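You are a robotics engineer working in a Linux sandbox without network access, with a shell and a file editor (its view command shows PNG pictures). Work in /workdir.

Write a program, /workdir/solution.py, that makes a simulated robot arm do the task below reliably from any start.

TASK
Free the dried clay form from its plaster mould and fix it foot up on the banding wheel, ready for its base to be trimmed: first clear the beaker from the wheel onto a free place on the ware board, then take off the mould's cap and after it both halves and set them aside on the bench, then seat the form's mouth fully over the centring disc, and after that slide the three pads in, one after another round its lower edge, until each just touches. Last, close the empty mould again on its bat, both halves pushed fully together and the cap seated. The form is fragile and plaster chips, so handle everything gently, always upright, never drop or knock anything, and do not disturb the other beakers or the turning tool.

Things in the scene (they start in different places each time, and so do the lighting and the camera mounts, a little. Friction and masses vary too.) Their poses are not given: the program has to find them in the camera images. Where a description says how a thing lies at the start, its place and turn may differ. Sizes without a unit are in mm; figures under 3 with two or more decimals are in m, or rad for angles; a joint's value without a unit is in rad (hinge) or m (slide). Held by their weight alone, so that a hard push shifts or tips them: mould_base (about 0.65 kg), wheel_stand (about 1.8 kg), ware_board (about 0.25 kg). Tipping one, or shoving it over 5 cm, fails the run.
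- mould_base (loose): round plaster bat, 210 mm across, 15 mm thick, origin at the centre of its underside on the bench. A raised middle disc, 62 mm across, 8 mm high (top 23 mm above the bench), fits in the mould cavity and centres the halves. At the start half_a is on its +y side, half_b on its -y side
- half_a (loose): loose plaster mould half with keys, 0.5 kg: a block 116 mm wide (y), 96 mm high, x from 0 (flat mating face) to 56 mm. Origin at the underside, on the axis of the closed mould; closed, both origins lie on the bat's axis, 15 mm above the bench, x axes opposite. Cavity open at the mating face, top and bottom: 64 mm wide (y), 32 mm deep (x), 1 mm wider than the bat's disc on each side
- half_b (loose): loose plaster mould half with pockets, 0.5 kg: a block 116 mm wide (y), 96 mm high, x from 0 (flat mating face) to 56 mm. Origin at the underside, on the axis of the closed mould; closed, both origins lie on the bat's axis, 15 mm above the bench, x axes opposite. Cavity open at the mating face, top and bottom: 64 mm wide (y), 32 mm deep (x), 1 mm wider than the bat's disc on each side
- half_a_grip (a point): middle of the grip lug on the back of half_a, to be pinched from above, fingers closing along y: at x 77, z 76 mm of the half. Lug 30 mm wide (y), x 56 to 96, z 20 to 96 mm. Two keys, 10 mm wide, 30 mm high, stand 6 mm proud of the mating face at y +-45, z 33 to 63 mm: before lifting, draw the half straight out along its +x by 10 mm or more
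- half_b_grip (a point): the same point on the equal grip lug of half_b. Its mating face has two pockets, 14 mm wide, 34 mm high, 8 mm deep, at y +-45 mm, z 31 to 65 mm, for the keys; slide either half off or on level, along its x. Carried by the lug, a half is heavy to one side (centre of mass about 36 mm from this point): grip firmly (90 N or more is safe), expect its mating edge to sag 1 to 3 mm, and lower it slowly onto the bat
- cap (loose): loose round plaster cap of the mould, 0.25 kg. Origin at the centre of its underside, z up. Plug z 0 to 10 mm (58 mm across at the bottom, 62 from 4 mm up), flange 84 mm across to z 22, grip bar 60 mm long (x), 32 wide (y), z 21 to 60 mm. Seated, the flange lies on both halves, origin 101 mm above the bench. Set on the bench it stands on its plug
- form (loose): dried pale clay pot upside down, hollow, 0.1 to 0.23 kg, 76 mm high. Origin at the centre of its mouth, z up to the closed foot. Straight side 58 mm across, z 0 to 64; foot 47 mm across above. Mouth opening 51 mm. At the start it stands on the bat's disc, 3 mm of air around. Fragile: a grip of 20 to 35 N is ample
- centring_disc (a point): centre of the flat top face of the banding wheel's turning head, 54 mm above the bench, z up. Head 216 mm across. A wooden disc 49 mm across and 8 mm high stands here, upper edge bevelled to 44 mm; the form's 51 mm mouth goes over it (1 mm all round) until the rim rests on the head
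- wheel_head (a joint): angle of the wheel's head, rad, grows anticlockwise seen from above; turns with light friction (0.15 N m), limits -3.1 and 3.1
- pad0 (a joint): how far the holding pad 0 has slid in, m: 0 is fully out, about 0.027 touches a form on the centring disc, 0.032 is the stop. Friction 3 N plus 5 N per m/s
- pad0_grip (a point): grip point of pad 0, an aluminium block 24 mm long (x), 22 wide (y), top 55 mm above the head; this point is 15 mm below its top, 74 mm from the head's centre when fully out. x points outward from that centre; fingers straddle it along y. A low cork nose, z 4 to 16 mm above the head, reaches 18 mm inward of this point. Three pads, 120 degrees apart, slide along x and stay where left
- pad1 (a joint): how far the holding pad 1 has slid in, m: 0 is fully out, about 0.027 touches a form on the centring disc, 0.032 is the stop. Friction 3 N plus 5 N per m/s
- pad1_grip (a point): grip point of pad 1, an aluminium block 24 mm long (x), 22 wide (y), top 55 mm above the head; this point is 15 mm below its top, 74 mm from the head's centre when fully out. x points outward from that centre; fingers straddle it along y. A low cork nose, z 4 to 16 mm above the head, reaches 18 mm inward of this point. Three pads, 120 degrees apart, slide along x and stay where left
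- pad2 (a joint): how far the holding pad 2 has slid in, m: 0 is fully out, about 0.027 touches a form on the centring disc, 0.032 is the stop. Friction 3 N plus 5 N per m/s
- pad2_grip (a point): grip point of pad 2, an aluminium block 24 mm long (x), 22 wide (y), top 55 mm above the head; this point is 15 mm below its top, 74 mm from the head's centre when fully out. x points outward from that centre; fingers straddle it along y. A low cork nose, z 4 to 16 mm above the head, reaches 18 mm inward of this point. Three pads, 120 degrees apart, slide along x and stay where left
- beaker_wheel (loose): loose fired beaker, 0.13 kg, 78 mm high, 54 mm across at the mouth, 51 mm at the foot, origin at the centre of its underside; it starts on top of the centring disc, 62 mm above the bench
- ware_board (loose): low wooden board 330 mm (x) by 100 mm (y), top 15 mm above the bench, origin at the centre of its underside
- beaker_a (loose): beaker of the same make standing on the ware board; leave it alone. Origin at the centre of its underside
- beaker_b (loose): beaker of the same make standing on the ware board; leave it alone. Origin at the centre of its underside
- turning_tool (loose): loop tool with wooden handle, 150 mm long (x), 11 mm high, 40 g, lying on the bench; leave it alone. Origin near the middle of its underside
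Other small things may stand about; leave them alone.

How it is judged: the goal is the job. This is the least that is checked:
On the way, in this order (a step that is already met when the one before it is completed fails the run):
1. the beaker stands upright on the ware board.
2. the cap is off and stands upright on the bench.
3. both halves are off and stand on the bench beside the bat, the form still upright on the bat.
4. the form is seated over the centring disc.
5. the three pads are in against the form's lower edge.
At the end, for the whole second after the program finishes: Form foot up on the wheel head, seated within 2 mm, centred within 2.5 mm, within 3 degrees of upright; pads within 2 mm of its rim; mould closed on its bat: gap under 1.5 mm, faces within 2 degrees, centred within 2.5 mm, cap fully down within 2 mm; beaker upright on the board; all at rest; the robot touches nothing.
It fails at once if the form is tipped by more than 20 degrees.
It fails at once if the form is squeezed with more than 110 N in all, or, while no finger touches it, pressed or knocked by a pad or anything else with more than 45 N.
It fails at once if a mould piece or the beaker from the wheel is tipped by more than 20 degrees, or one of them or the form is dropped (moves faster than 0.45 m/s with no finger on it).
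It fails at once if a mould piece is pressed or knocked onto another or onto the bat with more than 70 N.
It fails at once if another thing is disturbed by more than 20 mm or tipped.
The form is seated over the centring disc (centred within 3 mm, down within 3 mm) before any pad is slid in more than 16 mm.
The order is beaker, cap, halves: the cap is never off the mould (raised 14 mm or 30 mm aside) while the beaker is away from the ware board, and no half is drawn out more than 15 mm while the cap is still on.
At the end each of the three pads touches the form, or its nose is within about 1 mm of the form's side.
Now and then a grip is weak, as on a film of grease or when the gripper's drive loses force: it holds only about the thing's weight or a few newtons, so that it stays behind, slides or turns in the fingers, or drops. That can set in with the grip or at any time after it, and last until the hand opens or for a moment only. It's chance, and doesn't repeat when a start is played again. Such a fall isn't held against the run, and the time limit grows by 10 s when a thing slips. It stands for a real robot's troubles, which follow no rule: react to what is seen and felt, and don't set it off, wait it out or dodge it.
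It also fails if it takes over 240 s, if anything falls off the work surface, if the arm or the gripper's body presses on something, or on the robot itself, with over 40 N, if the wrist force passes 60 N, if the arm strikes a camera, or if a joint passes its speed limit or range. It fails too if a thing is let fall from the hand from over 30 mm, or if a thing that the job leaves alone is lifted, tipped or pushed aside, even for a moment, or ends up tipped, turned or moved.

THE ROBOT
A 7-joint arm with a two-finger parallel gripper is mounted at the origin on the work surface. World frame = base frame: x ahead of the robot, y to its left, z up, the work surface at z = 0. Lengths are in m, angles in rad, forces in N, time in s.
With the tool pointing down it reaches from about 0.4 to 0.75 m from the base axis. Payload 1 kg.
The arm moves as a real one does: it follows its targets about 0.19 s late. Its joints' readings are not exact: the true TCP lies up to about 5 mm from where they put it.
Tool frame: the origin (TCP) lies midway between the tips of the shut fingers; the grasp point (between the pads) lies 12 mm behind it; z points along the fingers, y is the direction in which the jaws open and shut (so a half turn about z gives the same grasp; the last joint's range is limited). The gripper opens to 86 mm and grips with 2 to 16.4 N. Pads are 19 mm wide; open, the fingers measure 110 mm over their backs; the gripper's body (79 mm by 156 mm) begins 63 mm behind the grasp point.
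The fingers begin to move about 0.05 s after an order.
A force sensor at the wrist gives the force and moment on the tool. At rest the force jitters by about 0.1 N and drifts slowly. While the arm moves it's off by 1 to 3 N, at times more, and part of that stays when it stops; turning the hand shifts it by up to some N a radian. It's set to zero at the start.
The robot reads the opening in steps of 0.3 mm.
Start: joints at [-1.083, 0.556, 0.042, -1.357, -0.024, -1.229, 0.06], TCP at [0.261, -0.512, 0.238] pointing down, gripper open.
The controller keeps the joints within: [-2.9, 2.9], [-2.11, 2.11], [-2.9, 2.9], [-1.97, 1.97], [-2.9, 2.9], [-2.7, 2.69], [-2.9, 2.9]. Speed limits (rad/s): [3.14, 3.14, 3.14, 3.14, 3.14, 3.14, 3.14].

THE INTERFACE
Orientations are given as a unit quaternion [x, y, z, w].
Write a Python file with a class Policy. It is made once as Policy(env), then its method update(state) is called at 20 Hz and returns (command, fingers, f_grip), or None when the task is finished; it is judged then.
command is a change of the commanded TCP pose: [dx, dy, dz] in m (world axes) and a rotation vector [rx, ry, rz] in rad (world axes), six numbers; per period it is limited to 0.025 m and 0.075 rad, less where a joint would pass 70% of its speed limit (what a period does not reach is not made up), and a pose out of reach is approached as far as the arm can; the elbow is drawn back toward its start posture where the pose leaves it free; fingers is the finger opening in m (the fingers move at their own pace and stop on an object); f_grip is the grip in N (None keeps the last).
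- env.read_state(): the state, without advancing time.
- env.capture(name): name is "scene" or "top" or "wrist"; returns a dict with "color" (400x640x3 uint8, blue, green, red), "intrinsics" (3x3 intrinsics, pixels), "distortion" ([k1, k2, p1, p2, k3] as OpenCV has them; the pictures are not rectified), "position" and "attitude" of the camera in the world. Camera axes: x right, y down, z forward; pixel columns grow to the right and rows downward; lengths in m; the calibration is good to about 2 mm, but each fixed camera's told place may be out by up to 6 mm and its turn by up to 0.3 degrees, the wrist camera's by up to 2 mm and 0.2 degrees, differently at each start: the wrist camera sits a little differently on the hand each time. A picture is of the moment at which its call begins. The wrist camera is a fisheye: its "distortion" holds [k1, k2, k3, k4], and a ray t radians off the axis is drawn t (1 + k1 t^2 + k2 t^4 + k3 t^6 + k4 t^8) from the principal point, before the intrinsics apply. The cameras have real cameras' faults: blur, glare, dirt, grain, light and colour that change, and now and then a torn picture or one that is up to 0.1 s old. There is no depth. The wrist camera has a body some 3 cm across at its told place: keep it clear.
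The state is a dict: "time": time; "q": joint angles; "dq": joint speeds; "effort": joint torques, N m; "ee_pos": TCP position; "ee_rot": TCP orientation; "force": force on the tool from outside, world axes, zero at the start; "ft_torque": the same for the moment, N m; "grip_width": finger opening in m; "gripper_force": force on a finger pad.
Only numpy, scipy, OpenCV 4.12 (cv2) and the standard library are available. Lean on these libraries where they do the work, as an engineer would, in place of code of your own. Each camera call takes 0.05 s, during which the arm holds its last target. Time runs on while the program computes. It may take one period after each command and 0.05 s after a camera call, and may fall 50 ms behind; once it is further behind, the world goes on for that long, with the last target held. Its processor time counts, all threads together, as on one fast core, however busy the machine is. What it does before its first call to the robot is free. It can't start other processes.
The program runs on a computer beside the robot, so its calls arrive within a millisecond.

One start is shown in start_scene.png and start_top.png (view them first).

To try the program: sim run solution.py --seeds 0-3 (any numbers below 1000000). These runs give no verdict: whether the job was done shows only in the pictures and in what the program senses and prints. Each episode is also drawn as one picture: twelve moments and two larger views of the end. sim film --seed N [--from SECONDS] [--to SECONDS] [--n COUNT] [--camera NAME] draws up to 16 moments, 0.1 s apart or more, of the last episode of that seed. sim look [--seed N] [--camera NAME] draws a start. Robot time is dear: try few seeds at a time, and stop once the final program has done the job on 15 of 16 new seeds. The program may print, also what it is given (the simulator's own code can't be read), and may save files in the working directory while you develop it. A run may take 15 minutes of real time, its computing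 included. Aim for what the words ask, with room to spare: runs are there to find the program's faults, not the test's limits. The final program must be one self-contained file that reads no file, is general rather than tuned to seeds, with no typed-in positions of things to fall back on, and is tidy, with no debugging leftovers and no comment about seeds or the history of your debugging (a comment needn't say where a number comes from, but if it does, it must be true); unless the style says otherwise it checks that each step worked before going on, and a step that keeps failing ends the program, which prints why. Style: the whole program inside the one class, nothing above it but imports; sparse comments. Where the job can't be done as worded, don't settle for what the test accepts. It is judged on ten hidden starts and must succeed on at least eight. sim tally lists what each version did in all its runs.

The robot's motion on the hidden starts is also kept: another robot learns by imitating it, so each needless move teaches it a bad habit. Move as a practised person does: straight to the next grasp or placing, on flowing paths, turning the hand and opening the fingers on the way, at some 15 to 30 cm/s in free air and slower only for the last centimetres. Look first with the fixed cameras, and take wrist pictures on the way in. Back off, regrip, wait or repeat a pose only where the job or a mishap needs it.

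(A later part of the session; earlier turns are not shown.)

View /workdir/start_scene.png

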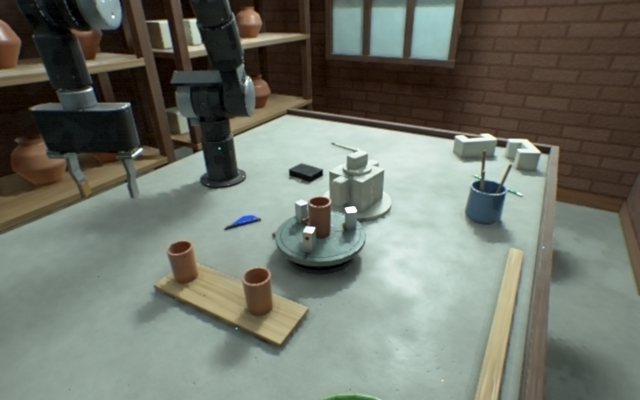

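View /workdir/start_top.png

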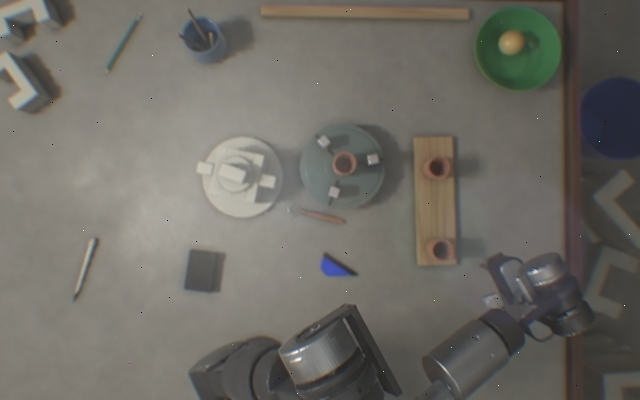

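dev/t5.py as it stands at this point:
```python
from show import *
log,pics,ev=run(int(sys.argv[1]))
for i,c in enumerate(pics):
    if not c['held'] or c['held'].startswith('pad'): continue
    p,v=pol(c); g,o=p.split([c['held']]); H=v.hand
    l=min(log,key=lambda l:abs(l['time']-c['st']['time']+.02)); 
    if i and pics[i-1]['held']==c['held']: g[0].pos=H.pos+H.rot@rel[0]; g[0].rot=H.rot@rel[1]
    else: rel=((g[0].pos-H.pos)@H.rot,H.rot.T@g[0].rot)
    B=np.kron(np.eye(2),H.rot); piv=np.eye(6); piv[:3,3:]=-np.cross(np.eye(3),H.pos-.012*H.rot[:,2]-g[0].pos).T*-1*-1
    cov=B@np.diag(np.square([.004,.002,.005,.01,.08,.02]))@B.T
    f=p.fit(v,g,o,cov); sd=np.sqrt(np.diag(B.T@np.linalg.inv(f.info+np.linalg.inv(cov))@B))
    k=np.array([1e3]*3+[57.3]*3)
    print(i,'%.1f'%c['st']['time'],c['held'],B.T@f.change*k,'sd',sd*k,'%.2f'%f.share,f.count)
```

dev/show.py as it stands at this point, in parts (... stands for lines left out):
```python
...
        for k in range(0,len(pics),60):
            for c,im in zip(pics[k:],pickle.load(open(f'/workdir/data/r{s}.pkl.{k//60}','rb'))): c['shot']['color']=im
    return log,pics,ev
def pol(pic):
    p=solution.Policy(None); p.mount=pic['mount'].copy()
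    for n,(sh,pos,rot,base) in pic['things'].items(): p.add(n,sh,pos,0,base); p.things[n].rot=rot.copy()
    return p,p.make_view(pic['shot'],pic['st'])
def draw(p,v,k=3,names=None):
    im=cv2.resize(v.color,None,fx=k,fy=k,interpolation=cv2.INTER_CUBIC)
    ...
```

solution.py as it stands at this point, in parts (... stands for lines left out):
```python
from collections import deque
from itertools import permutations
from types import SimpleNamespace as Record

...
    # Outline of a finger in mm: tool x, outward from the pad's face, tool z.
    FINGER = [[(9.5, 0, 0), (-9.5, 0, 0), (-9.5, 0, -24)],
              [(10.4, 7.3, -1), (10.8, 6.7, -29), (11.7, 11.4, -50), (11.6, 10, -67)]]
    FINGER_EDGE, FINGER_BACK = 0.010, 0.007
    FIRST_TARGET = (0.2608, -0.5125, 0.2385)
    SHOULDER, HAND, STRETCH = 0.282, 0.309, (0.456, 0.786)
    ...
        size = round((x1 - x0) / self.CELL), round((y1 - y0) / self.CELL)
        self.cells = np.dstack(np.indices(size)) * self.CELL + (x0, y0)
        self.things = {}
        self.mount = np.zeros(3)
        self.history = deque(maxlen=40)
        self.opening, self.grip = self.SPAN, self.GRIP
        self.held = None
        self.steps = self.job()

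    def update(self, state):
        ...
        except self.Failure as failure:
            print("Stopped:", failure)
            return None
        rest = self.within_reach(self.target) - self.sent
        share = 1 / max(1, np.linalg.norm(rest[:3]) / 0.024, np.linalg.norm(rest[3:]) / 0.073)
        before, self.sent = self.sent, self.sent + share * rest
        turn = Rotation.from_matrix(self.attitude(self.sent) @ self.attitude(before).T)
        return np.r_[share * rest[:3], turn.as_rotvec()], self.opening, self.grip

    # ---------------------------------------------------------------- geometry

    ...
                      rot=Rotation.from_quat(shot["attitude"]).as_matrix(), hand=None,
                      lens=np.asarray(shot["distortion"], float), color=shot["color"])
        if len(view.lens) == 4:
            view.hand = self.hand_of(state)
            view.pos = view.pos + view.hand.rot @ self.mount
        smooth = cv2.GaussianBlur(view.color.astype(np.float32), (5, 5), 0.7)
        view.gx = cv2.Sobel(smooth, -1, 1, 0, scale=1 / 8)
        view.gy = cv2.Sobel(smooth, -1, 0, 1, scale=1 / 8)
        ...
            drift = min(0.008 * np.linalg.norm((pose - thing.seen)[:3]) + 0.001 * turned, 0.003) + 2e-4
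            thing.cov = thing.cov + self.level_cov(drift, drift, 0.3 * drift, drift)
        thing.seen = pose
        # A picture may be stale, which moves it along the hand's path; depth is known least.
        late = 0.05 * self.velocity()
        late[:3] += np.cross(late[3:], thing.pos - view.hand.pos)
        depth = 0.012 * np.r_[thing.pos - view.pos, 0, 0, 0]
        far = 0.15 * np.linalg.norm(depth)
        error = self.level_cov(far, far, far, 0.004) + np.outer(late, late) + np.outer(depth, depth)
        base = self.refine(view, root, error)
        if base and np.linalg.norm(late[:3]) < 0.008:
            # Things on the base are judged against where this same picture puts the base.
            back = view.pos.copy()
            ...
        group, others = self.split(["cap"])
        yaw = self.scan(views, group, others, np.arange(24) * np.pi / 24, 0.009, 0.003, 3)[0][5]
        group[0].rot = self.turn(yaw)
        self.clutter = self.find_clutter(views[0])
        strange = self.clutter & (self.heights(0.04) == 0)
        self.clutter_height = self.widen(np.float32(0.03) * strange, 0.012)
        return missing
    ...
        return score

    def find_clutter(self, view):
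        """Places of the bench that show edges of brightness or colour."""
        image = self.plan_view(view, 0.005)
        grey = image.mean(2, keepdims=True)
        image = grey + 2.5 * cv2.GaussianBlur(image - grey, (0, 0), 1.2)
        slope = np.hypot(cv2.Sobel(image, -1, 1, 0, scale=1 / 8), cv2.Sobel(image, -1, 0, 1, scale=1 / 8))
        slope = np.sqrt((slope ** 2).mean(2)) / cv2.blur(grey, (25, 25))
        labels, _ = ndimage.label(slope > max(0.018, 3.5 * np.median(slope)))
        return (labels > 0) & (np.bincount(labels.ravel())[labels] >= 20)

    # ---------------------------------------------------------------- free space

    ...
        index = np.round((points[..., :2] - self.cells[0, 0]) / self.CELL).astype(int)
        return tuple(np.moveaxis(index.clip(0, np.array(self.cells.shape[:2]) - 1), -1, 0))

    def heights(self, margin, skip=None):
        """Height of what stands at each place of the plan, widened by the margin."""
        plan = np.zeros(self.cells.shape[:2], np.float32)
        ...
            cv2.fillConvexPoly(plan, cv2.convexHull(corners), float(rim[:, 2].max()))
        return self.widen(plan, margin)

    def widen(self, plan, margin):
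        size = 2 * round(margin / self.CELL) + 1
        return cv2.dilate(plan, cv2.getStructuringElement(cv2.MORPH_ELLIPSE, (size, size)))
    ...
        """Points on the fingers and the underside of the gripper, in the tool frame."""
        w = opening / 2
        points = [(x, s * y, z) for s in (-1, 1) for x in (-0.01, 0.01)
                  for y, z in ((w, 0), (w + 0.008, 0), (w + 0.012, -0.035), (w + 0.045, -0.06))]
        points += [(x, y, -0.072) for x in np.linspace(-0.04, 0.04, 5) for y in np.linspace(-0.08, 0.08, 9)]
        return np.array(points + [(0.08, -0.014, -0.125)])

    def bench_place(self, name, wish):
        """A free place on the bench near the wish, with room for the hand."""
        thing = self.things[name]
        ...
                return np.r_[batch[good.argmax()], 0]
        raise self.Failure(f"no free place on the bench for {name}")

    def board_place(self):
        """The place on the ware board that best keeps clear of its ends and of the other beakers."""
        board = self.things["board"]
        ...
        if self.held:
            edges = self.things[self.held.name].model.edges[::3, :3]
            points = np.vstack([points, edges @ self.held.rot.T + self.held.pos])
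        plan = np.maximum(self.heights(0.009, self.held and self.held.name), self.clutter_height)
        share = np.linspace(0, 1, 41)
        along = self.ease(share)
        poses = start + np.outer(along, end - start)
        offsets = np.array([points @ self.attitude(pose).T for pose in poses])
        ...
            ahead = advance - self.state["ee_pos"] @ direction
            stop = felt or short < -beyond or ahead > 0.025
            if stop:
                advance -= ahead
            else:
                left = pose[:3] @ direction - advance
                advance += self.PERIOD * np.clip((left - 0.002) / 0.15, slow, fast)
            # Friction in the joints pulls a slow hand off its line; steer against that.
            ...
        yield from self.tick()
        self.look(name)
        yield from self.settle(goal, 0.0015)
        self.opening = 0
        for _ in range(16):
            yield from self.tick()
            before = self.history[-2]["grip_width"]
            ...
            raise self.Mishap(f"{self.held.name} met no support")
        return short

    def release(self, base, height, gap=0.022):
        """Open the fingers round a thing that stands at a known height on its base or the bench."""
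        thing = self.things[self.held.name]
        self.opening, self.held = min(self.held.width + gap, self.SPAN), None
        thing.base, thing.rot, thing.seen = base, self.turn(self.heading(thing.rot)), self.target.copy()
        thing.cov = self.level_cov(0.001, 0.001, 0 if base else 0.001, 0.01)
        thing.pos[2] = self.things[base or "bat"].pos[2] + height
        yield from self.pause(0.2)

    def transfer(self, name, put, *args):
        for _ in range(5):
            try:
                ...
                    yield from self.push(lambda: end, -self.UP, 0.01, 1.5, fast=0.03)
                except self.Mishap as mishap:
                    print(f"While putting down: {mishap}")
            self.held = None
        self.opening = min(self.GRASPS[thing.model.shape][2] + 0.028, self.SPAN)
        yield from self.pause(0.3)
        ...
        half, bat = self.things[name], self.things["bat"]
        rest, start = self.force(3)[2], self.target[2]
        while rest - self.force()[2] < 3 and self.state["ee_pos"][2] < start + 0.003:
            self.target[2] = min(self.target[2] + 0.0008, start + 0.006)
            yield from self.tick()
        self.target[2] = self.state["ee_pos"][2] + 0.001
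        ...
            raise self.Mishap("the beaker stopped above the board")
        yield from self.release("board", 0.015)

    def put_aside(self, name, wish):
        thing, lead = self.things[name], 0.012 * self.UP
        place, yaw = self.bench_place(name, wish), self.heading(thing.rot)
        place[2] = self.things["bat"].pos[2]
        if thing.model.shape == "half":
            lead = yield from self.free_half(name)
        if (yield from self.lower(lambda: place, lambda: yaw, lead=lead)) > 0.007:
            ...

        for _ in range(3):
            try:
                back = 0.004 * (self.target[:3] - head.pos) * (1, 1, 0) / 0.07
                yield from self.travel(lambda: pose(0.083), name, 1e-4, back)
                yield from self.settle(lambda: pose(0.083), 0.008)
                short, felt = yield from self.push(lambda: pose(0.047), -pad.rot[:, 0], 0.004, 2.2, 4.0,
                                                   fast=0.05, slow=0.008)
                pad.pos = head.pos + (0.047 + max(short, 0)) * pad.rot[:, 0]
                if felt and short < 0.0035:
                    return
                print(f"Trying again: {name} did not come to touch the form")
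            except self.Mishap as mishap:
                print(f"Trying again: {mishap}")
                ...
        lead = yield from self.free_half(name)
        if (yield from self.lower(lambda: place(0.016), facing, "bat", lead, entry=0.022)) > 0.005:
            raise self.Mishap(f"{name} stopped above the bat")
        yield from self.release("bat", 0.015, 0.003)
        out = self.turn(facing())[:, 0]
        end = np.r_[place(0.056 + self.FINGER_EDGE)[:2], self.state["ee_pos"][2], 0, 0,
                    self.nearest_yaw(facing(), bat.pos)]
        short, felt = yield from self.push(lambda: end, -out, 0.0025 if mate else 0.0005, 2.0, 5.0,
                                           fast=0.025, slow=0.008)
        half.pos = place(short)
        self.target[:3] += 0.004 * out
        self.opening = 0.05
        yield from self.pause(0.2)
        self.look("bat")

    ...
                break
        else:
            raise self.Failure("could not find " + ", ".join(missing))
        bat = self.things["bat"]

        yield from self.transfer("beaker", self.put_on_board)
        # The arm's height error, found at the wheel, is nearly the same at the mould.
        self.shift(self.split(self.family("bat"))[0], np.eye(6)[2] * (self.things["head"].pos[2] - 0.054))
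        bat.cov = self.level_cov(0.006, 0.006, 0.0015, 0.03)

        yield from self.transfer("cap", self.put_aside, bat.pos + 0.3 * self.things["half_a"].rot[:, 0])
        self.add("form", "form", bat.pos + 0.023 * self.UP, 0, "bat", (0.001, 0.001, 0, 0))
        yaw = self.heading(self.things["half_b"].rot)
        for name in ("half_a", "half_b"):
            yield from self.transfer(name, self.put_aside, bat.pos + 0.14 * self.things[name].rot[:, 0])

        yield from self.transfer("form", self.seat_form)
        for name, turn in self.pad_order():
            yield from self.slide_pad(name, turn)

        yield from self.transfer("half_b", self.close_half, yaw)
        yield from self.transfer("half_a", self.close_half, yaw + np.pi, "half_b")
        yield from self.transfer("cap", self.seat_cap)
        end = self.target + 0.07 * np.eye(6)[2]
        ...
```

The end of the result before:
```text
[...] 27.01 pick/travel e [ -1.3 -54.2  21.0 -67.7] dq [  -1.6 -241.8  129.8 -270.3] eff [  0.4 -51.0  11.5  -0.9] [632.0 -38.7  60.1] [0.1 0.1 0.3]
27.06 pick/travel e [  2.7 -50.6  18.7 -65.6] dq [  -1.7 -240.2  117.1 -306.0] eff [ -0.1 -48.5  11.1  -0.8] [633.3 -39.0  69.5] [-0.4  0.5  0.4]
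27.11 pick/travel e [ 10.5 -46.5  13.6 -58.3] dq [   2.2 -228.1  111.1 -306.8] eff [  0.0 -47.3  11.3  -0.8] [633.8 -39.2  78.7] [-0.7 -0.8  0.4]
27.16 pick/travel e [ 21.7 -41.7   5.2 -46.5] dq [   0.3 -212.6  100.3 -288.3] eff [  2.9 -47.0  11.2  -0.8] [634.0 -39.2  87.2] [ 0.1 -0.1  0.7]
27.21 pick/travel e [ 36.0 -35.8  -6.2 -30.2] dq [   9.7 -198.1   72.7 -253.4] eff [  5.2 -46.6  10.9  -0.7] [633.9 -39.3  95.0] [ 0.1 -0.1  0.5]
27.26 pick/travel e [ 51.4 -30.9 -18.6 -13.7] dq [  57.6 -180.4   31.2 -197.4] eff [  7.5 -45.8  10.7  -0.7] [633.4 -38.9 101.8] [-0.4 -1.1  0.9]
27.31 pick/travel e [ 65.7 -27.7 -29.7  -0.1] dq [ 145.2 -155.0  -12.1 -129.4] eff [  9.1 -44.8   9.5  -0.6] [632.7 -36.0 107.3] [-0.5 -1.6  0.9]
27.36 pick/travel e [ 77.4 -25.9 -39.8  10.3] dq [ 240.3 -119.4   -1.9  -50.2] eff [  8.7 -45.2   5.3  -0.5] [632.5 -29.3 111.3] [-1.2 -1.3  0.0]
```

```bash
cd /workdir; python3 - <<'E'
s=open('solution.py').read()
def rep(a,b):
    global s
    assert s.count(a)==1,(a,s.count(a)); s=s.replace(a,b)
rep('''            view.hand = self.hand_of(state)
            view.pos = view.pos + view.hand.rot @ self.mount
''','''            if self.bracket is None:
                hand = self.hand_of(state)
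                self.bracket = Record(pos=(view.pos - hand.pos) @ hand.rot, rot=hand.rot.T @ view.rot)
            # A stale picture comes with the camera's pose of that moment, so take the hand's from it.
            rot = view.rot @ self.bracket.rot.T
            view.hand = Record(pos=view.pos - rot @ self.bracket.pos, rot=rot, width=state["grip_width"])
            view.pos = view.pos + rot @ self.mount
''')
rep("self.mount = np.zeros(3)\n","self.bracket, self.mount = None, np.zeros(3)\n")
rep('''        # A picture may be stale, which moves it along the hand's path; depth is known least.
        late = 0.05 *''','''        # Blur draws a picture out along the hand's path; depth is known least.
        late = 0.015 *''')
rep("np.linalg.norm(late[:3]) < 0.008","np.linalg.norm(late[:3]) < 0.004")
rep('''        rest = self.within_reach(self.target) - self.sent
''','''        rest = self.within_reach(self.target) - self.sent
        if self.now() < self.preload_until:
            # Take up the joints' friction for a lift, which otherwise starts some mm aside.
            out = np.r_[self.target[:2], 0] / np.hypot(*self.target[:2])
            rest += np.r_[0.003 * out + 0.007 * self.UP, 0.009 * np.cross(out, self.UP)]
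''')
rep("        self.held = None\n        self.steps","        self.held, self.preload_until = None, 0\n        self.steps")
rep('''        self.opening = 0
        for _ in range(16):''','''        self.opening, self.preload_until = 0, self.now() + 0.175
        for _ in range(16):''')
rep('''        thing.pos[2] = self.things[base or "bat"].pos[2] + height
        yield from self.pause(0.2)
''','''        thing.pos[2] = self.things[base or "bat"].pos[2] + height
        self.preload_until = self.now() + 0.175 * leave
        yield from self.pause(0.2)
''')
rep("def release(self, base, height, gap=0.022):","def release(self, base, height, leave=True):")
rep("min(self.held.width + gap, self.SPAN)","min(self.held.width + (0.022 if leave else 0.003), self.SPAN)")
rep('self.release("bat", 0.015, 0.003)','self.release("bat", 0.015, leave=False)')
rep('''            if stop:
                advance -= ahead
''','''            if stop:
                # The wrist gives about 1 mm per N sideways; let that spring relax.
                advance -= ahead + 0.001 * max((free - self.force())[:2] @ direction[:2], 0)
''')
rep('''0.0025 if mate else 0.0005, 2.0, 5.0,''','''0.002 if mate else 0.0005, 3.0, 4.0,''')
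rep('''        self.target[:3] += 0.004 * out
        self.opening = 0.05
''','''        self.target[:3] += 0.002 * out
        self.opening = 0.05
''')
rep('''                back = 0.004 * (self.target[:3] - head.pos) * (1, 1, 0) / 0.07
                yield from self.travel(lambda: pose(0.083), name, 1e-4, back)
''','''                yield from self.travel(lambda: pose(0.083), name, 1e-4)
''')
rep('''                if felt and short < 0.0035:
                    return
''','''                self.target[:3] += 0.002 * pad.rot[:, 0]
                yield from self.pause(0.15)
                if felt and short < 0.0035:
                    return
''')
rep("FINGER_EDGE, FINGER_BACK = 0.010, 0.007","FINGER_EDGE, FINGER_BACK = 0.0095, 0.0075")
# places
a=s.index("    def heights(self");b=s.index("    def widen(self")
s=s[:a]+'''    def corners(self, thing):
        """Corner points in the world of each of a thing's solids."""
        a = np.linspace(0, 2 * np.pi, 24)
        solids = [list(product(*box)) for box in thing.model.boxes]
        solids += [[(max(c[:2]) * np.cos(b), max(c[:2]) * np.sin(b), z) for b in a for z in c[2:]]
                   for c in thing.model.cones]
        return [np.array(solid) @ thing.rot.T + thing.pos for solid in solids]

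    def paint(self, plan, points, value):
        hull = cv2.convexHull(np.column_stack(self.cell_of(points)[::-1]).astype(np.int32))
        cv2.fillConvexPoly(plan, hull, float(value))

    def heights(self, margin, skip=None):
        """Height of what stands at each place of the plan, widened by the margin."""
        plan = np.zeros(self.cells.shape[:2], np.float32)
        solids = [c for name, t in self.things.items() if name != skip for c in self.corners(t)]
        for solid in sorted(solids, key=lambda solid: solid[:, 2].max()):
            self.paint(plan, solid, solid[:, 2].max())
        return self.widen(plan, margin)

'''+s[b:]
rep("import permutations","import permutations, product")
rep('''        self.clutter = self.find_clutter(views[0])
        strange = self.clutter & (self.heights(0.04) == 0)
        self.clutter_height = self.widen(np.float32(0.03) * strange, 0.012)
''','''        self.clutter = self.find_clutter(views[0])
''')
rep('''"""Places of the bench that show edges of brightness or colour."""''','''"""Places of the bench, apart from the known things, that show edges of brightness or colour."""''')
rep('''        labels, _ = ndimage.label(slope > max(0.018, 3.5 * np.median(slope)))
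        return (labels > 0) & (np.bincount(labels.ravel())[labels] >= 20)
''','''        known = np.zeros(slope.shape, np.float32)
        for thing in self.things.values():
            for solid in self.corners(thing):
                self.paint(known, view.pos + (solid - view.pos) / (1 - solid[:, 2:] / view.pos[2]), 1)
        labels, _ = ndimage.label((slope > max(0.018, 3.5 * np.median(slope))) & (self.widen(known, 0.015) == 0))
        return np.float32((labels > 0) & (np.bincount(labels.ravel())[labels] >= 20))
''')
rep('''        plan = np.maximum(self.heights(0.009, self.held and self.held.name), self.clutter_height)
''','''        plan = np.maximum(self.heights(0.009, self.held and self.held.name),
                          0.03 * self.widen(self.clutter, 0.009))
''')
a=s.index("    def bench_place(self");b=s.index("    def board_place(self")
s=s[:a]+'''    def bench_places(self, wishes):
        """For each thing a free place on the bench near its wish, with room for the hand."""
        taken, plan, chosen = self.widen(self.clutter, 0.018), self.heights(0.02), {}
        for name, wish in wishes.items():
            thing = self.things[name]
            x, z, width = self.GRASPS[thing.model.shape]
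            rot = self.turn(self.heading(thing.rot))
            body, grasp = thing.model.edges[::5, :3] @ rot.T, rot @ (x, 0, z)
            hand = self.hand_points(width + 0.024) @ (rot * (1, -1, -1)).T + grasp
            places = self.cells[::3, ::3].reshape(-1, 2)
            reach = np.linalg.norm(places + grasp[:2], axis=1)
            inside = (places[:, 0] > 0.27) & (np.abs(places[:, 1]) < 0.5)
            places = places[inside & (reach > 0.47) & (reach < 0.75)]
            places = places[np.linalg.norm(places - wish[:2], axis=1).argsort()]
            for batch in np.array_split(places, len(places) // 200):
                under, around = (self.cell_of(batch[:, None] + p[:, :2]) for p in (body, hand))
                good = ~(taken[under] + plan[under]).any(1) & (plan[around] < hand[:, 2] - 0.008).all(1)
                if good.any():
                    break
            else:
                raise self.Failure(f"no free place on the bench for {name}")
            chosen[name] = np.r_[batch[good.argmax()], 0]
            room = np.zeros_like(plan)
            self.paint(room, np.vstack([body, hand[hand[:, 2] < 0.09]]) + chosen[name], body[:, 2].max())
            plan = np.maximum(plan, self.widen(room, 0.018))
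        return chosen

'''+s[b:]
rep("(w + 0.045, -0.06))]","(w + 0.045, -0.064))]")
rep('''    def put_aside(self, name, wish):
        thing, lead = self.things[name], 0.012 * self.UP
        place, yaw = self.bench_place(name, wish), self.heading(thing.rot)
        place[2] = self.things["bat"].pos[2]
''','''    def put_aside(self, name, spot, yaw):
        thing, lead = self.things[name], 0.012 * self.UP
        place = np.r_[spot[:2], self.things["bat"].pos[2]]
''')
rep('''        yield from self.transfer("cap", self.put_aside, bat.pos + 0.3 * self.things["half_a"].rot[:, 0])
''','''        yield from self.transfer("cap", self.put_aside, spots["cap"], None)
''')
rep('''            yield from self.transfer(name, self.put_aside, bat.pos + 0.14 * self.things[name].rot[:, 0])
''','''            yield from self.transfer(name, self.put_aside, spots[name], yaws[name])
''')
rep('''        yaw = self.heading(self.things["half_b"].rot)
''','')
rep('''        bat = self.things["bat"]

''','''        bat = self.things["bat"]
        yaws = {name: self.heading(self.things[name].rot) for name in ("half_b", "half_a")}
        wishes = {name: bat.pos + 0.1 * self.turn(yaw)[:, 0] for name, yaw in yaws.items()}
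        spots = self.bench_places({**wishes, "cap": wishes["half_a"]})

''')
rep('''        place = np.r_[spot[:2], self.things["bat"].pos[2]]
''','''        place = np.r_[spot[:2], self.things["bat"].pos[2]]
        yaw = self.heading(thing.rot) if yaw is None else yaw
''')
rep('self.close_half, yaw)','self.close_half, yaws["half_b"])')
rep('self.close_half, yaw + np.pi, "half_b")','self.close_half, yaws["half_a"], "half_b")')
rep("start + 0.006)","start + 0.004)")
open('solution.py','w').write(s)
h=open('dev/show.py').read()
h=h.replace("p.mount=pic['mount'].copy()","p.mount=pic['mount'].copy(); p.bracket=BR")
h=h.replace("def pol(pic):","_p=solution.Policy(None); _d=load(0); _p.make_view(_d['wrist'][0],_d['state']); BR=_p.bracket\ndef pol(pic):")
h=h.replace("    return p,p.make_view(pic['shot'],pic['st'])","""    v=p.make_view(pic['shot'],pic['st'])
    if pic.get('rel') and v.hand:
        p.held=solution.Record(name=pic['held'],pos=pic['rel'][0].copy(),rot=pic['rel'][1].copy()); p.carry_along(v.hand)
    return p,v""")
open('dev/show.py','w').write(h)
E
cd dev; cat > t4.py <<'E'
from show import *
import time
ims=[]
for s in range(20):
    d=load(s);p=solution.Policy(None)
    vs=[p.make_view(dict(d[n][0],color=np.median([c['color'] for c in d[n]],0).astype(np.uint8)),d['state']) for n in('top','scene')]
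    m=p.survey(vs);T=p.things;bat=T['bat']
    w={n:bat.pos+.1*T[n].rot[:,0] for n in('half_b','half_a')}
    for n,q in p.bench_places({**w,'cap':w['half_a']}).items(): T[n].pos=q
    o=p.plan_view(vs[0],0).astype(np.uint8); o[p.clutter>0]=(0,0,255); h=p.heights(0); o[h>0]=o[h>0]//2+np.uint8([120,0,0])
    ims.append(o[::-1,::-1])
sheet(ims,4)
E
cat > t5.py <<'E'
from show import *
for s in sys.argv[1:]:
  log,pics,ev=run(int(s))
  for i,c in enumerate(pics):
    if not c['held']: continue
    p,v=pol(c)
    if not v.hand: continue
    ch,sh,still=p.slip_in_view(v); B=np.kron(np.eye(2),v.hand.rot).T; k=np.array([1e3]*3+[57.3]*3)
    print(s,i,'%.1f'%c['st']['time'],c['held'],(B@ch*k)[[0,2,4]],'%.2f'%sh,'still',(B@still.change*k)[[0,2,4]],'%.2f'%still.share,still.count,'***' if sh>still.share+.05 else '')
E
export OPENBLAS_NUM_THREADS=1; python3 t4.py; python3 t5.py 1 2
```

View /workdir/pics/a.png

```text
1 7 3.8 beaker [ 3.6 -1.8  2.0] 0.72 still [ 3.5 -1.5  2.1] 0.72 63 
1 8 4.2 beaker [ 0.7 -1.0  0.1] 0.73 still [ 0.7 -0.8  0.1] 0.72 60 
1 9 4.7 beaker [ 0.5 -0.5  0.1] 0.74 still [ 0.4 -0.4  0.1] 0.74 59 
1 10 5.0 beaker [ 0.5 -0.0  0.4] 0.68 still [ 0.5 -0.1  0.4] 0.70 59 
1 11 5.2 beaker [0.1 0.3 0.3] 0.71 still [0.0 0.3 0.3] 0.71 59 
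1 12 5.5 beaker [ 0.6 -0.1  0.6] 0.69 still [ 0.6 -0.1  0.6] 0.70 61 
1 13 5.6 beaker [0.1 0.3 0.4] 0.70 still [0.2 0.2 0.4] 0.69 61 
1 19 10.9 cap [-0.8  0.6 -0.8] 0.75 still [-0.8  0.3 -0.8] 0.75 76 
1 20 11.4 cap [-0.8  1.1 -0.6] 0.68 still [-0.8  0.8 -0.6] 0.67 91 
1 21 11.8 cap [-1.3  0.4 -1.3] 0.67 still [-1.2  0.2 -1.2] 0.65 91 
1 22 12.3 cap [-0.7  0.1 -0.8] 0.73 still [-0.7  0.2 -0.8] 0.72 91 
1 23 12.7 cap [-0.6  0.0 -0.7] 0.69 still [-0.5  0.2 -0.6] 0.69 91 
1 24 13.2 cap [-0.8  0.3 -0.9] 0.66 still [-0.7  0.4 -0.8] 0.65 91 
1 30 17.4 half_a [ 1.2 -1.4  1.0] 0.70 still [ 0.9 -1.3  0.8] 0.70 110 
1 31 17.8 half_a [-0.3 -0.9 -0.1] 0.68 still [-0.3 -0.9 -0.1] 0.67 122 
1 32 18.3 half_a [-0.7 -0.7 -0.3] 0.66 still [-0.6 -0.7 -0.3] 0.66 134 
1 33 18.7 half_a [-0.7 -0.8 -0.4] 0.70 still [-0.7 -0.8 -0.4] 0.70 132 
1 34 19.2 half_a [-0.6 -0.8 -0.3] 0.71 still [-0.5 -0.9 -0.3] 0.72 133 
1 40 23.9 half_b [-2.9  5.3 -0.6] 0.58 still [-1.5 -0.3 -1.1] 0.56 72 
1 41 24.4 half_b [-2.7  3.9 -0.7] 0.56 still [-2.0 -0.3 -1.2] 0.52 67 
1 42 24.8 half_b [-1.7  1.1 -0.8] 0.61 still [-1.6  0.4 -0.9] 0.60 73 
1 43 25.3 half_b [-1.3  0.5 -0.7] 0.69 still [-1.3 -0.1 -0.8] 0.64 73 ***
1 49 29.1 form [ 0.4 -0.9  0.2] 0.53 still [ 0.4 -0.9  0.3] 0.51 103 
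1 50 29.6 form [ 0.1 -0.9 -0.0] 0.55 still [ 0.1 -0.9 -0.0] 0.55 102 
1 51 30.0 form [ 0.2 -0.9  0.1] 0.65 still [ 0.2 -0.9  0.0] 0.64 103 
1 52 30.5 form [ 0.2 -0.6  0.3] 0.66 still [ 0.2 -0.7  0.3] 0.65 103 
1 53 30.9 form [ 0.4 -1.0  0.4] 0.59 still [ 0.4 -1.0  0.4] 0.58 105 
1 54 31.4 form [ 0.4 -1.5  0.3] 0.63 still [ 0.4 -1.4  0.3] 0.63 105 
1 55 31.6 form [ 0.4 -1.3  0.3] 0.61 still [ 0.4 -1.2  0.3] 0.61 104 
1 56 31.9 form [ 0.4 -1.3  0.3] 0.59 still [ 0.4 -1.1  0.3] 0.58 105 
1 57 32.1 form [ 1.0 -1.8  0.6] 0.62 still [ 0.9 -1.7  0.7] 0.61 104 
1 58 32.5 form [ 0.7 -1.9  0.4] 0.60 still [ 0.7 -1.8  0.5] 0.59 104 
1 59 32.7 form [ 0.6 -1.6  0.4] 0.60 still [ 0.6 -1.5  0.4] 0.60 104 
1 76 46.1 half_b [-1.9  3.2 -0.5] 0.62 still [-1.3  0.9 -0.7] 0.60 74 
1 77 46.5 half_b [-2.0  2.8 -0.6] 0.62 still [-1.2  0.2 -0.8] 0.61 73 
1 78 46.9 half_b [-1.2  0.8 -0.7] 0.65 still [-0.9  1.2  0.4] 0.70 78 
1 79 47.1 half_b [-1.5  1.1 -0.7] 0.67 still [-1.0  1.5  0.4] 0.69 77 
1 80 47.4 half_b [-0.3  1.6 -0.2] 0.60 still [-0.4  0.8 -0.3] 0.59 74 
1 81 47.6 half_b [-0.4  1.2 -0.3] 0.60 still [-0.2  1.0 -0.2] 0.60 74 
1 82 47.8 half_b [0.3 9.0 1.5] 0.68 still [0.7 3.2 0.6] 0.58 82 ***
1 89 54.0 half_a [-0.5 -0.6 -0.4] 0.69 still [-0.5 -0.6 -0.4] 0.68 132 
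1 90 54.5 half_a [-0.3 -0.6 -0.4] 0.69 still [-0.3 -0.6 -0.4] 0.69 132 
1 91 54.9 half_a [-0.2 -0.6 -0.3] 0.68 still [-0.3 -0.6 -0.3] 0.67 132 
1 92 55.2 half_a [-0.2 -0.5 -0.3] 0.68 still [-0.2 -0.5 -0.3] 0.68 132 
1 93 55.4 half_a [-0.2 -0.6 -0.3] 0.66 still [-0.2 -0.6 -0.3] 0.66 132 
1 94 55.7 half_a [-0.3 -0.5 -0.3] 0.69 still [-0.3 -0.5 -0.3] 0.68 132 
1 95 55.9 half_a [-0.3 -0.5 -0.3] 0.67 still [-0.3 -0.5 -0.4] 0.67 132 
1 101 61.0 cap [-0.4 -0.7 -0.6] 0.68 still [-0.4 -0.4 -0.5] 0.67 91 
1 102 61.4 cap [-0.5 -0.7 -0.7] 0.67 still [-0.4 -0.5 -0.6] 0.66 91 
1 103 61.9 cap [-1.2 -0.2 -1.0] 0.66 still [-1.0 -0.1 -0.8] 0.65 91 
1 104 62.3 cap [-0.8 -0.5 -0.7] 0.70 still [-0.8 -0.3 -0.7] 0.68 91 
1 105 62.6 cap [-0.9 -0.4 -0.8] 0.71 still [-0.9 -0.3 -0.7] 0.71 91 
1 106 62.8 cap [-1.1 -0.4 -0.9] 0.68 still [-1.0 -0.2 -0.8] 0.67 91 
1 107 63.1 cap [-1.3 -1.1 -1.3] 0.70 still [-1.2 -0.7 -1.1] 0.68 91 
1 108 63.4 cap [-0.9 -0.4 -0.7] 0.71 still [-0.9 -0.2 -0.7] 0.70 91 
1 109 63.6 cap [-0.8 -0.1 -0.6] 0.70 still [-0.8 -0.0 -0.5] 0.69 91 
1 110 63.9 cap [-0.9 -0.1 -0.6] 0.69 still [-0.9 -0.0 -0.6] 0.68 91 
2 7 4.2 beaker [0.5 0.9 0.6] 0.75 still [0.6 0.8 0.6] 0.75 64 
2 8 4.7 beaker [0.6 1.0 0.8] 0.70 still [0.7 0.9 0.8] 0.71 64 
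2 9 5.2 beaker [-0.0  1.3  0.3] 0.70 still [0.0 1.2 0.3] 0.70 64 
2 10 5.6 beaker [0.4 1.8 0.7] 0.70 still [0.5 1.4 0.7] 0.74 64 
2 11 5.8 beaker [0.4 1.8 0.7] 0.72 still [0.5 1.3 0.6] 0.72 64 
2 12 6.1 beaker [0.2 2.0 0.5] 0.70 still [0.3 1.2 0.5] 0.70 64 
2 13 6.3 beaker [0.3 2.3 0.8] 0.71 still [0.5 1.5 0.7] 0.69 64 
2 14 6.6 beaker [0.1 2.3 0.7] 0.68 still [0.3 1.7 0.6] 0.69 64 
2 20 11.4 cap [-1.5  3.0 -1.0] 0.71 still [-1.3  1.6 -1.3] 0.66 74 
2 21 11.8 cap [-1.7  2.9 -1.5] 0.70 still [-0.1  2.0  1.6] 0.66 98 
2 22 12.3 cap [-0.9  3.9 -0.3] 0.66 still [-0.4  1.1 -0.7] 0.60 95 ***
2 23 12.8 cap [-0.3  3.4  0.1] 0.61 still [-0.2  2.2 -0.1] 0.62 94 
2 24 13.2 cap [-0.1  3.5  0.0] 0.62 still [-0.0  2.3 -0.2] 0.61 94 
2 25 13.7 cap [-0.5  3.5 -0.2] 0.61 still [0.2 1.9 1.4] 0.61 97 
2 31 17.6 half_a [ 1.8 -1.2  1.2] 0.63 still [ 1.0 -0.9  0.6] 0.61 112 
2 32 18.1 half_a [-0.7 -0.1 -0.8] 0.63 still [-0.7 -0.1 -0.7] 0.63 125 
2 33 18.6 half_a [-1.0 -0.1 -0.9] 0.63 still [-0.9 -0.1 -0.9] 0.61 134 
2 34 19.0 half_a [-0.9 -0.2 -0.8] 0.62 still [-0.8 -0.2 -0.8] 0.61 133 
2 35 19.4 half_a [-0.7 -0.1 -0.7] 0.66 still [-0.7 -0.1 -0.7] 0.66 134 
2 41 24.0 half_b [1.8 6.8 2.6] 0.69 still [1.6 5.4 2.2] 0.67 79 
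2 42 24.4 half_b [2.1 8.0 3.1] 0.71 still [2.1 6.9 2.8] 0.71 90 
2 43 24.9 half_b [-0.7  3.4  1.1] 0.72 still [-0.5  2.8  1.0] 0.71 86 
2 44 25.4 half_b [-1.2  2.6  0.6] 0.70 still [-1.0  1.8  0.5] 0.67 79 
2 45 25.8 half_b [-1.2  1.3 -0.5] 0.68 still [-1.2  1.0 -0.5] 0.68 75 
2 46 26.2 half_b [-1.2  1.4 -0.4] 0.68 still [-1.2  1.0 -0.5] 0.66 75 
2 47 26.7 half_b [-0.6  1.5 -0.2] 0.67 still [-0.6  1.2 -0.3] 0.64 76 
2 53 31.2 form [2.4 2.6 2.1] 0.54 still [ 0.0 -1.4 -0.5] 0.56 98 
2 54 31.7 form [ 0.1 -1.7 -0.6] 0.60 still [ 0.1 -1.4 -0.5] 0.58 98 
2 55 32.1 form [-0.3  2.2 -0.5] 0.54 still [ 0.4 -1.4  0.5] 0.60 103 
2 56 32.6 form [ 0.3 -0.9  0.5] 0.63 still [ 0.3 -1.4  0.3] 0.60 103 
2 57 33.0 form [ 0.2 -0.4  0.5] 0.63 still [ 0.3 -1.1  0.3] 0.61 103 
2 58 33.2 form [ 0.3 -0.5  0.5] 0.66 still [ 0.4 -0.8  0.4] 0.66 103 
2 59 33.5 form [ 0.6 -0.5  0.7] 0.65 still [ 0.6 -0.7  0.7] 0.63 103 
2 60 33.7 form [ 0.5 -1.1  0.5] 0.69 still [ 0.5 -1.2  0.5] 0.68 103 
2 61 33.9 form [ 0.6 -1.2  0.5] 0.71 still [ 0.6 -1.3  0.5] 0.70 103 
2 62 34.1 form [ 0.5 -1.1  0.5] 0.70 still [ 0.5 -1.2  0.5] 0.70 103 
2 63 34.4 form [ 0.5 -1.2  0.5] 0.70 still [ 0.5 -1.2  0.5] 0.71 103 
2 78 48.0 half_b [ 0.3  1.5 -0.4] 0.58 still [0.3 2.7 0.7] 0.61 85 
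2 79 48.4 half_b [ 0.8  1.6 -0.2] 0.65 still [0.4 3.2 0.9] 0.64 85 
2 80 48.9 half_b [ 0.0  1.7 -0.5] 0.60 still [0.5 3.2 1.6] 0.65 86 
2 81 49.3 half_b [-0.1  1.8 -0.5] 0.60 still [0.4 3.1 1.4] 0.67 86 
2 82 49.8 half_b [-0.0  1.7 -0.5] 0.63 still [-0.1  2.9  0.6] 0.63 82 
2 83 50.0 half_b [-0.2  3.3  0.6] 0.61 still [-0.1  2.8  0.6] 0.61 82 
2 84 50.2 half_b [0.1 3.4 0.7] 0.60 still [0.2 3.1 0.8] 0.60 84 
2 85 50.5 half_b [0.2 3.3 0.8] 0.64 still [0.3 3.0 0.7] 0.63 85 
2 92 56.5 half_a [-0.6 -0.4 -0.6] 0.66 still [-0.6 -0.4 -0.6] 0.65 133 
2 93 57.0 half_a [-0.6 -0.4 -0.6] 0.68 still [-0.6 -0.4 -0.6] 0.67 133 
2 94 57.4 half_a [-0.6 -0.5 -0.6] 0.72 still [-0.5 -0.6 -0.6] 0.71 131 
2 95 57.6 half_a [-0.6 -0.5 -0.6] 0.68 still [-0.6 -0.5 -0.6] 0.67 131 
2 96 57.9 half_a [-0.5 -0.5 -0.6] 0.66 still [-0.5 -0.5 -0.6] 0.66 131 
2 97 58.1 half_a [-0.4 -0.5 -0.5] 0.69 still [-0.4 -0.6 -0.5] 0.69 133 
2 98 58.3 half_a [-0.5 -0.5 -0.6] 0.69 still [-0.4 -0.5 -0.6] 0.68 133 
2 104 63.5 cap [-0.4  1.3 -0.1] 0.63 still [-0.3  1.0 -0.2] 0.63 96 
2 105 64.0 cap [-0.4  1.4 -0.4] 0.64 still [-0.4  1.1 -0.4] 0.64 95 
2 106 64.5 cap [-0.5  2.0  0.2] 0.60 still [-0.4  1.3  0.1] 0.60 96 
2 107 64.9 cap [-0.5  2.1  0.2] 0.64 still [-0.4  1.1 -0.0] 0.64 96 
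2 108 65.2 cap [-0.5  2.3  0.2] 0.59 still [-0.3  1.3  0.1] 0.60 96 
2 109 65.4 cap [-0.7  1.6  0.0] 0.67 still [-0.6  0.7 -0.2] 0.68 96 
2 110 65.7 cap [-0.7  2.2  0.1] 0.62 still [-0.7  0.9 -0.2] 0.62 96 
2 111 66.0 cap [-1.3  3.0 -0.1] 0.66 still [-1.2 -0.2 -0.9] 0.65 95 
2 112 66.2 cap [-1.3  3.0 -0.1] 0.63 still [-1.2  0.1 -0.8] 0.63 96 
2 113 66.5 cap [-1.2  1.9 -0.4] 0.65 still [-1.1  0.6 -0.6] 0.63 96
```

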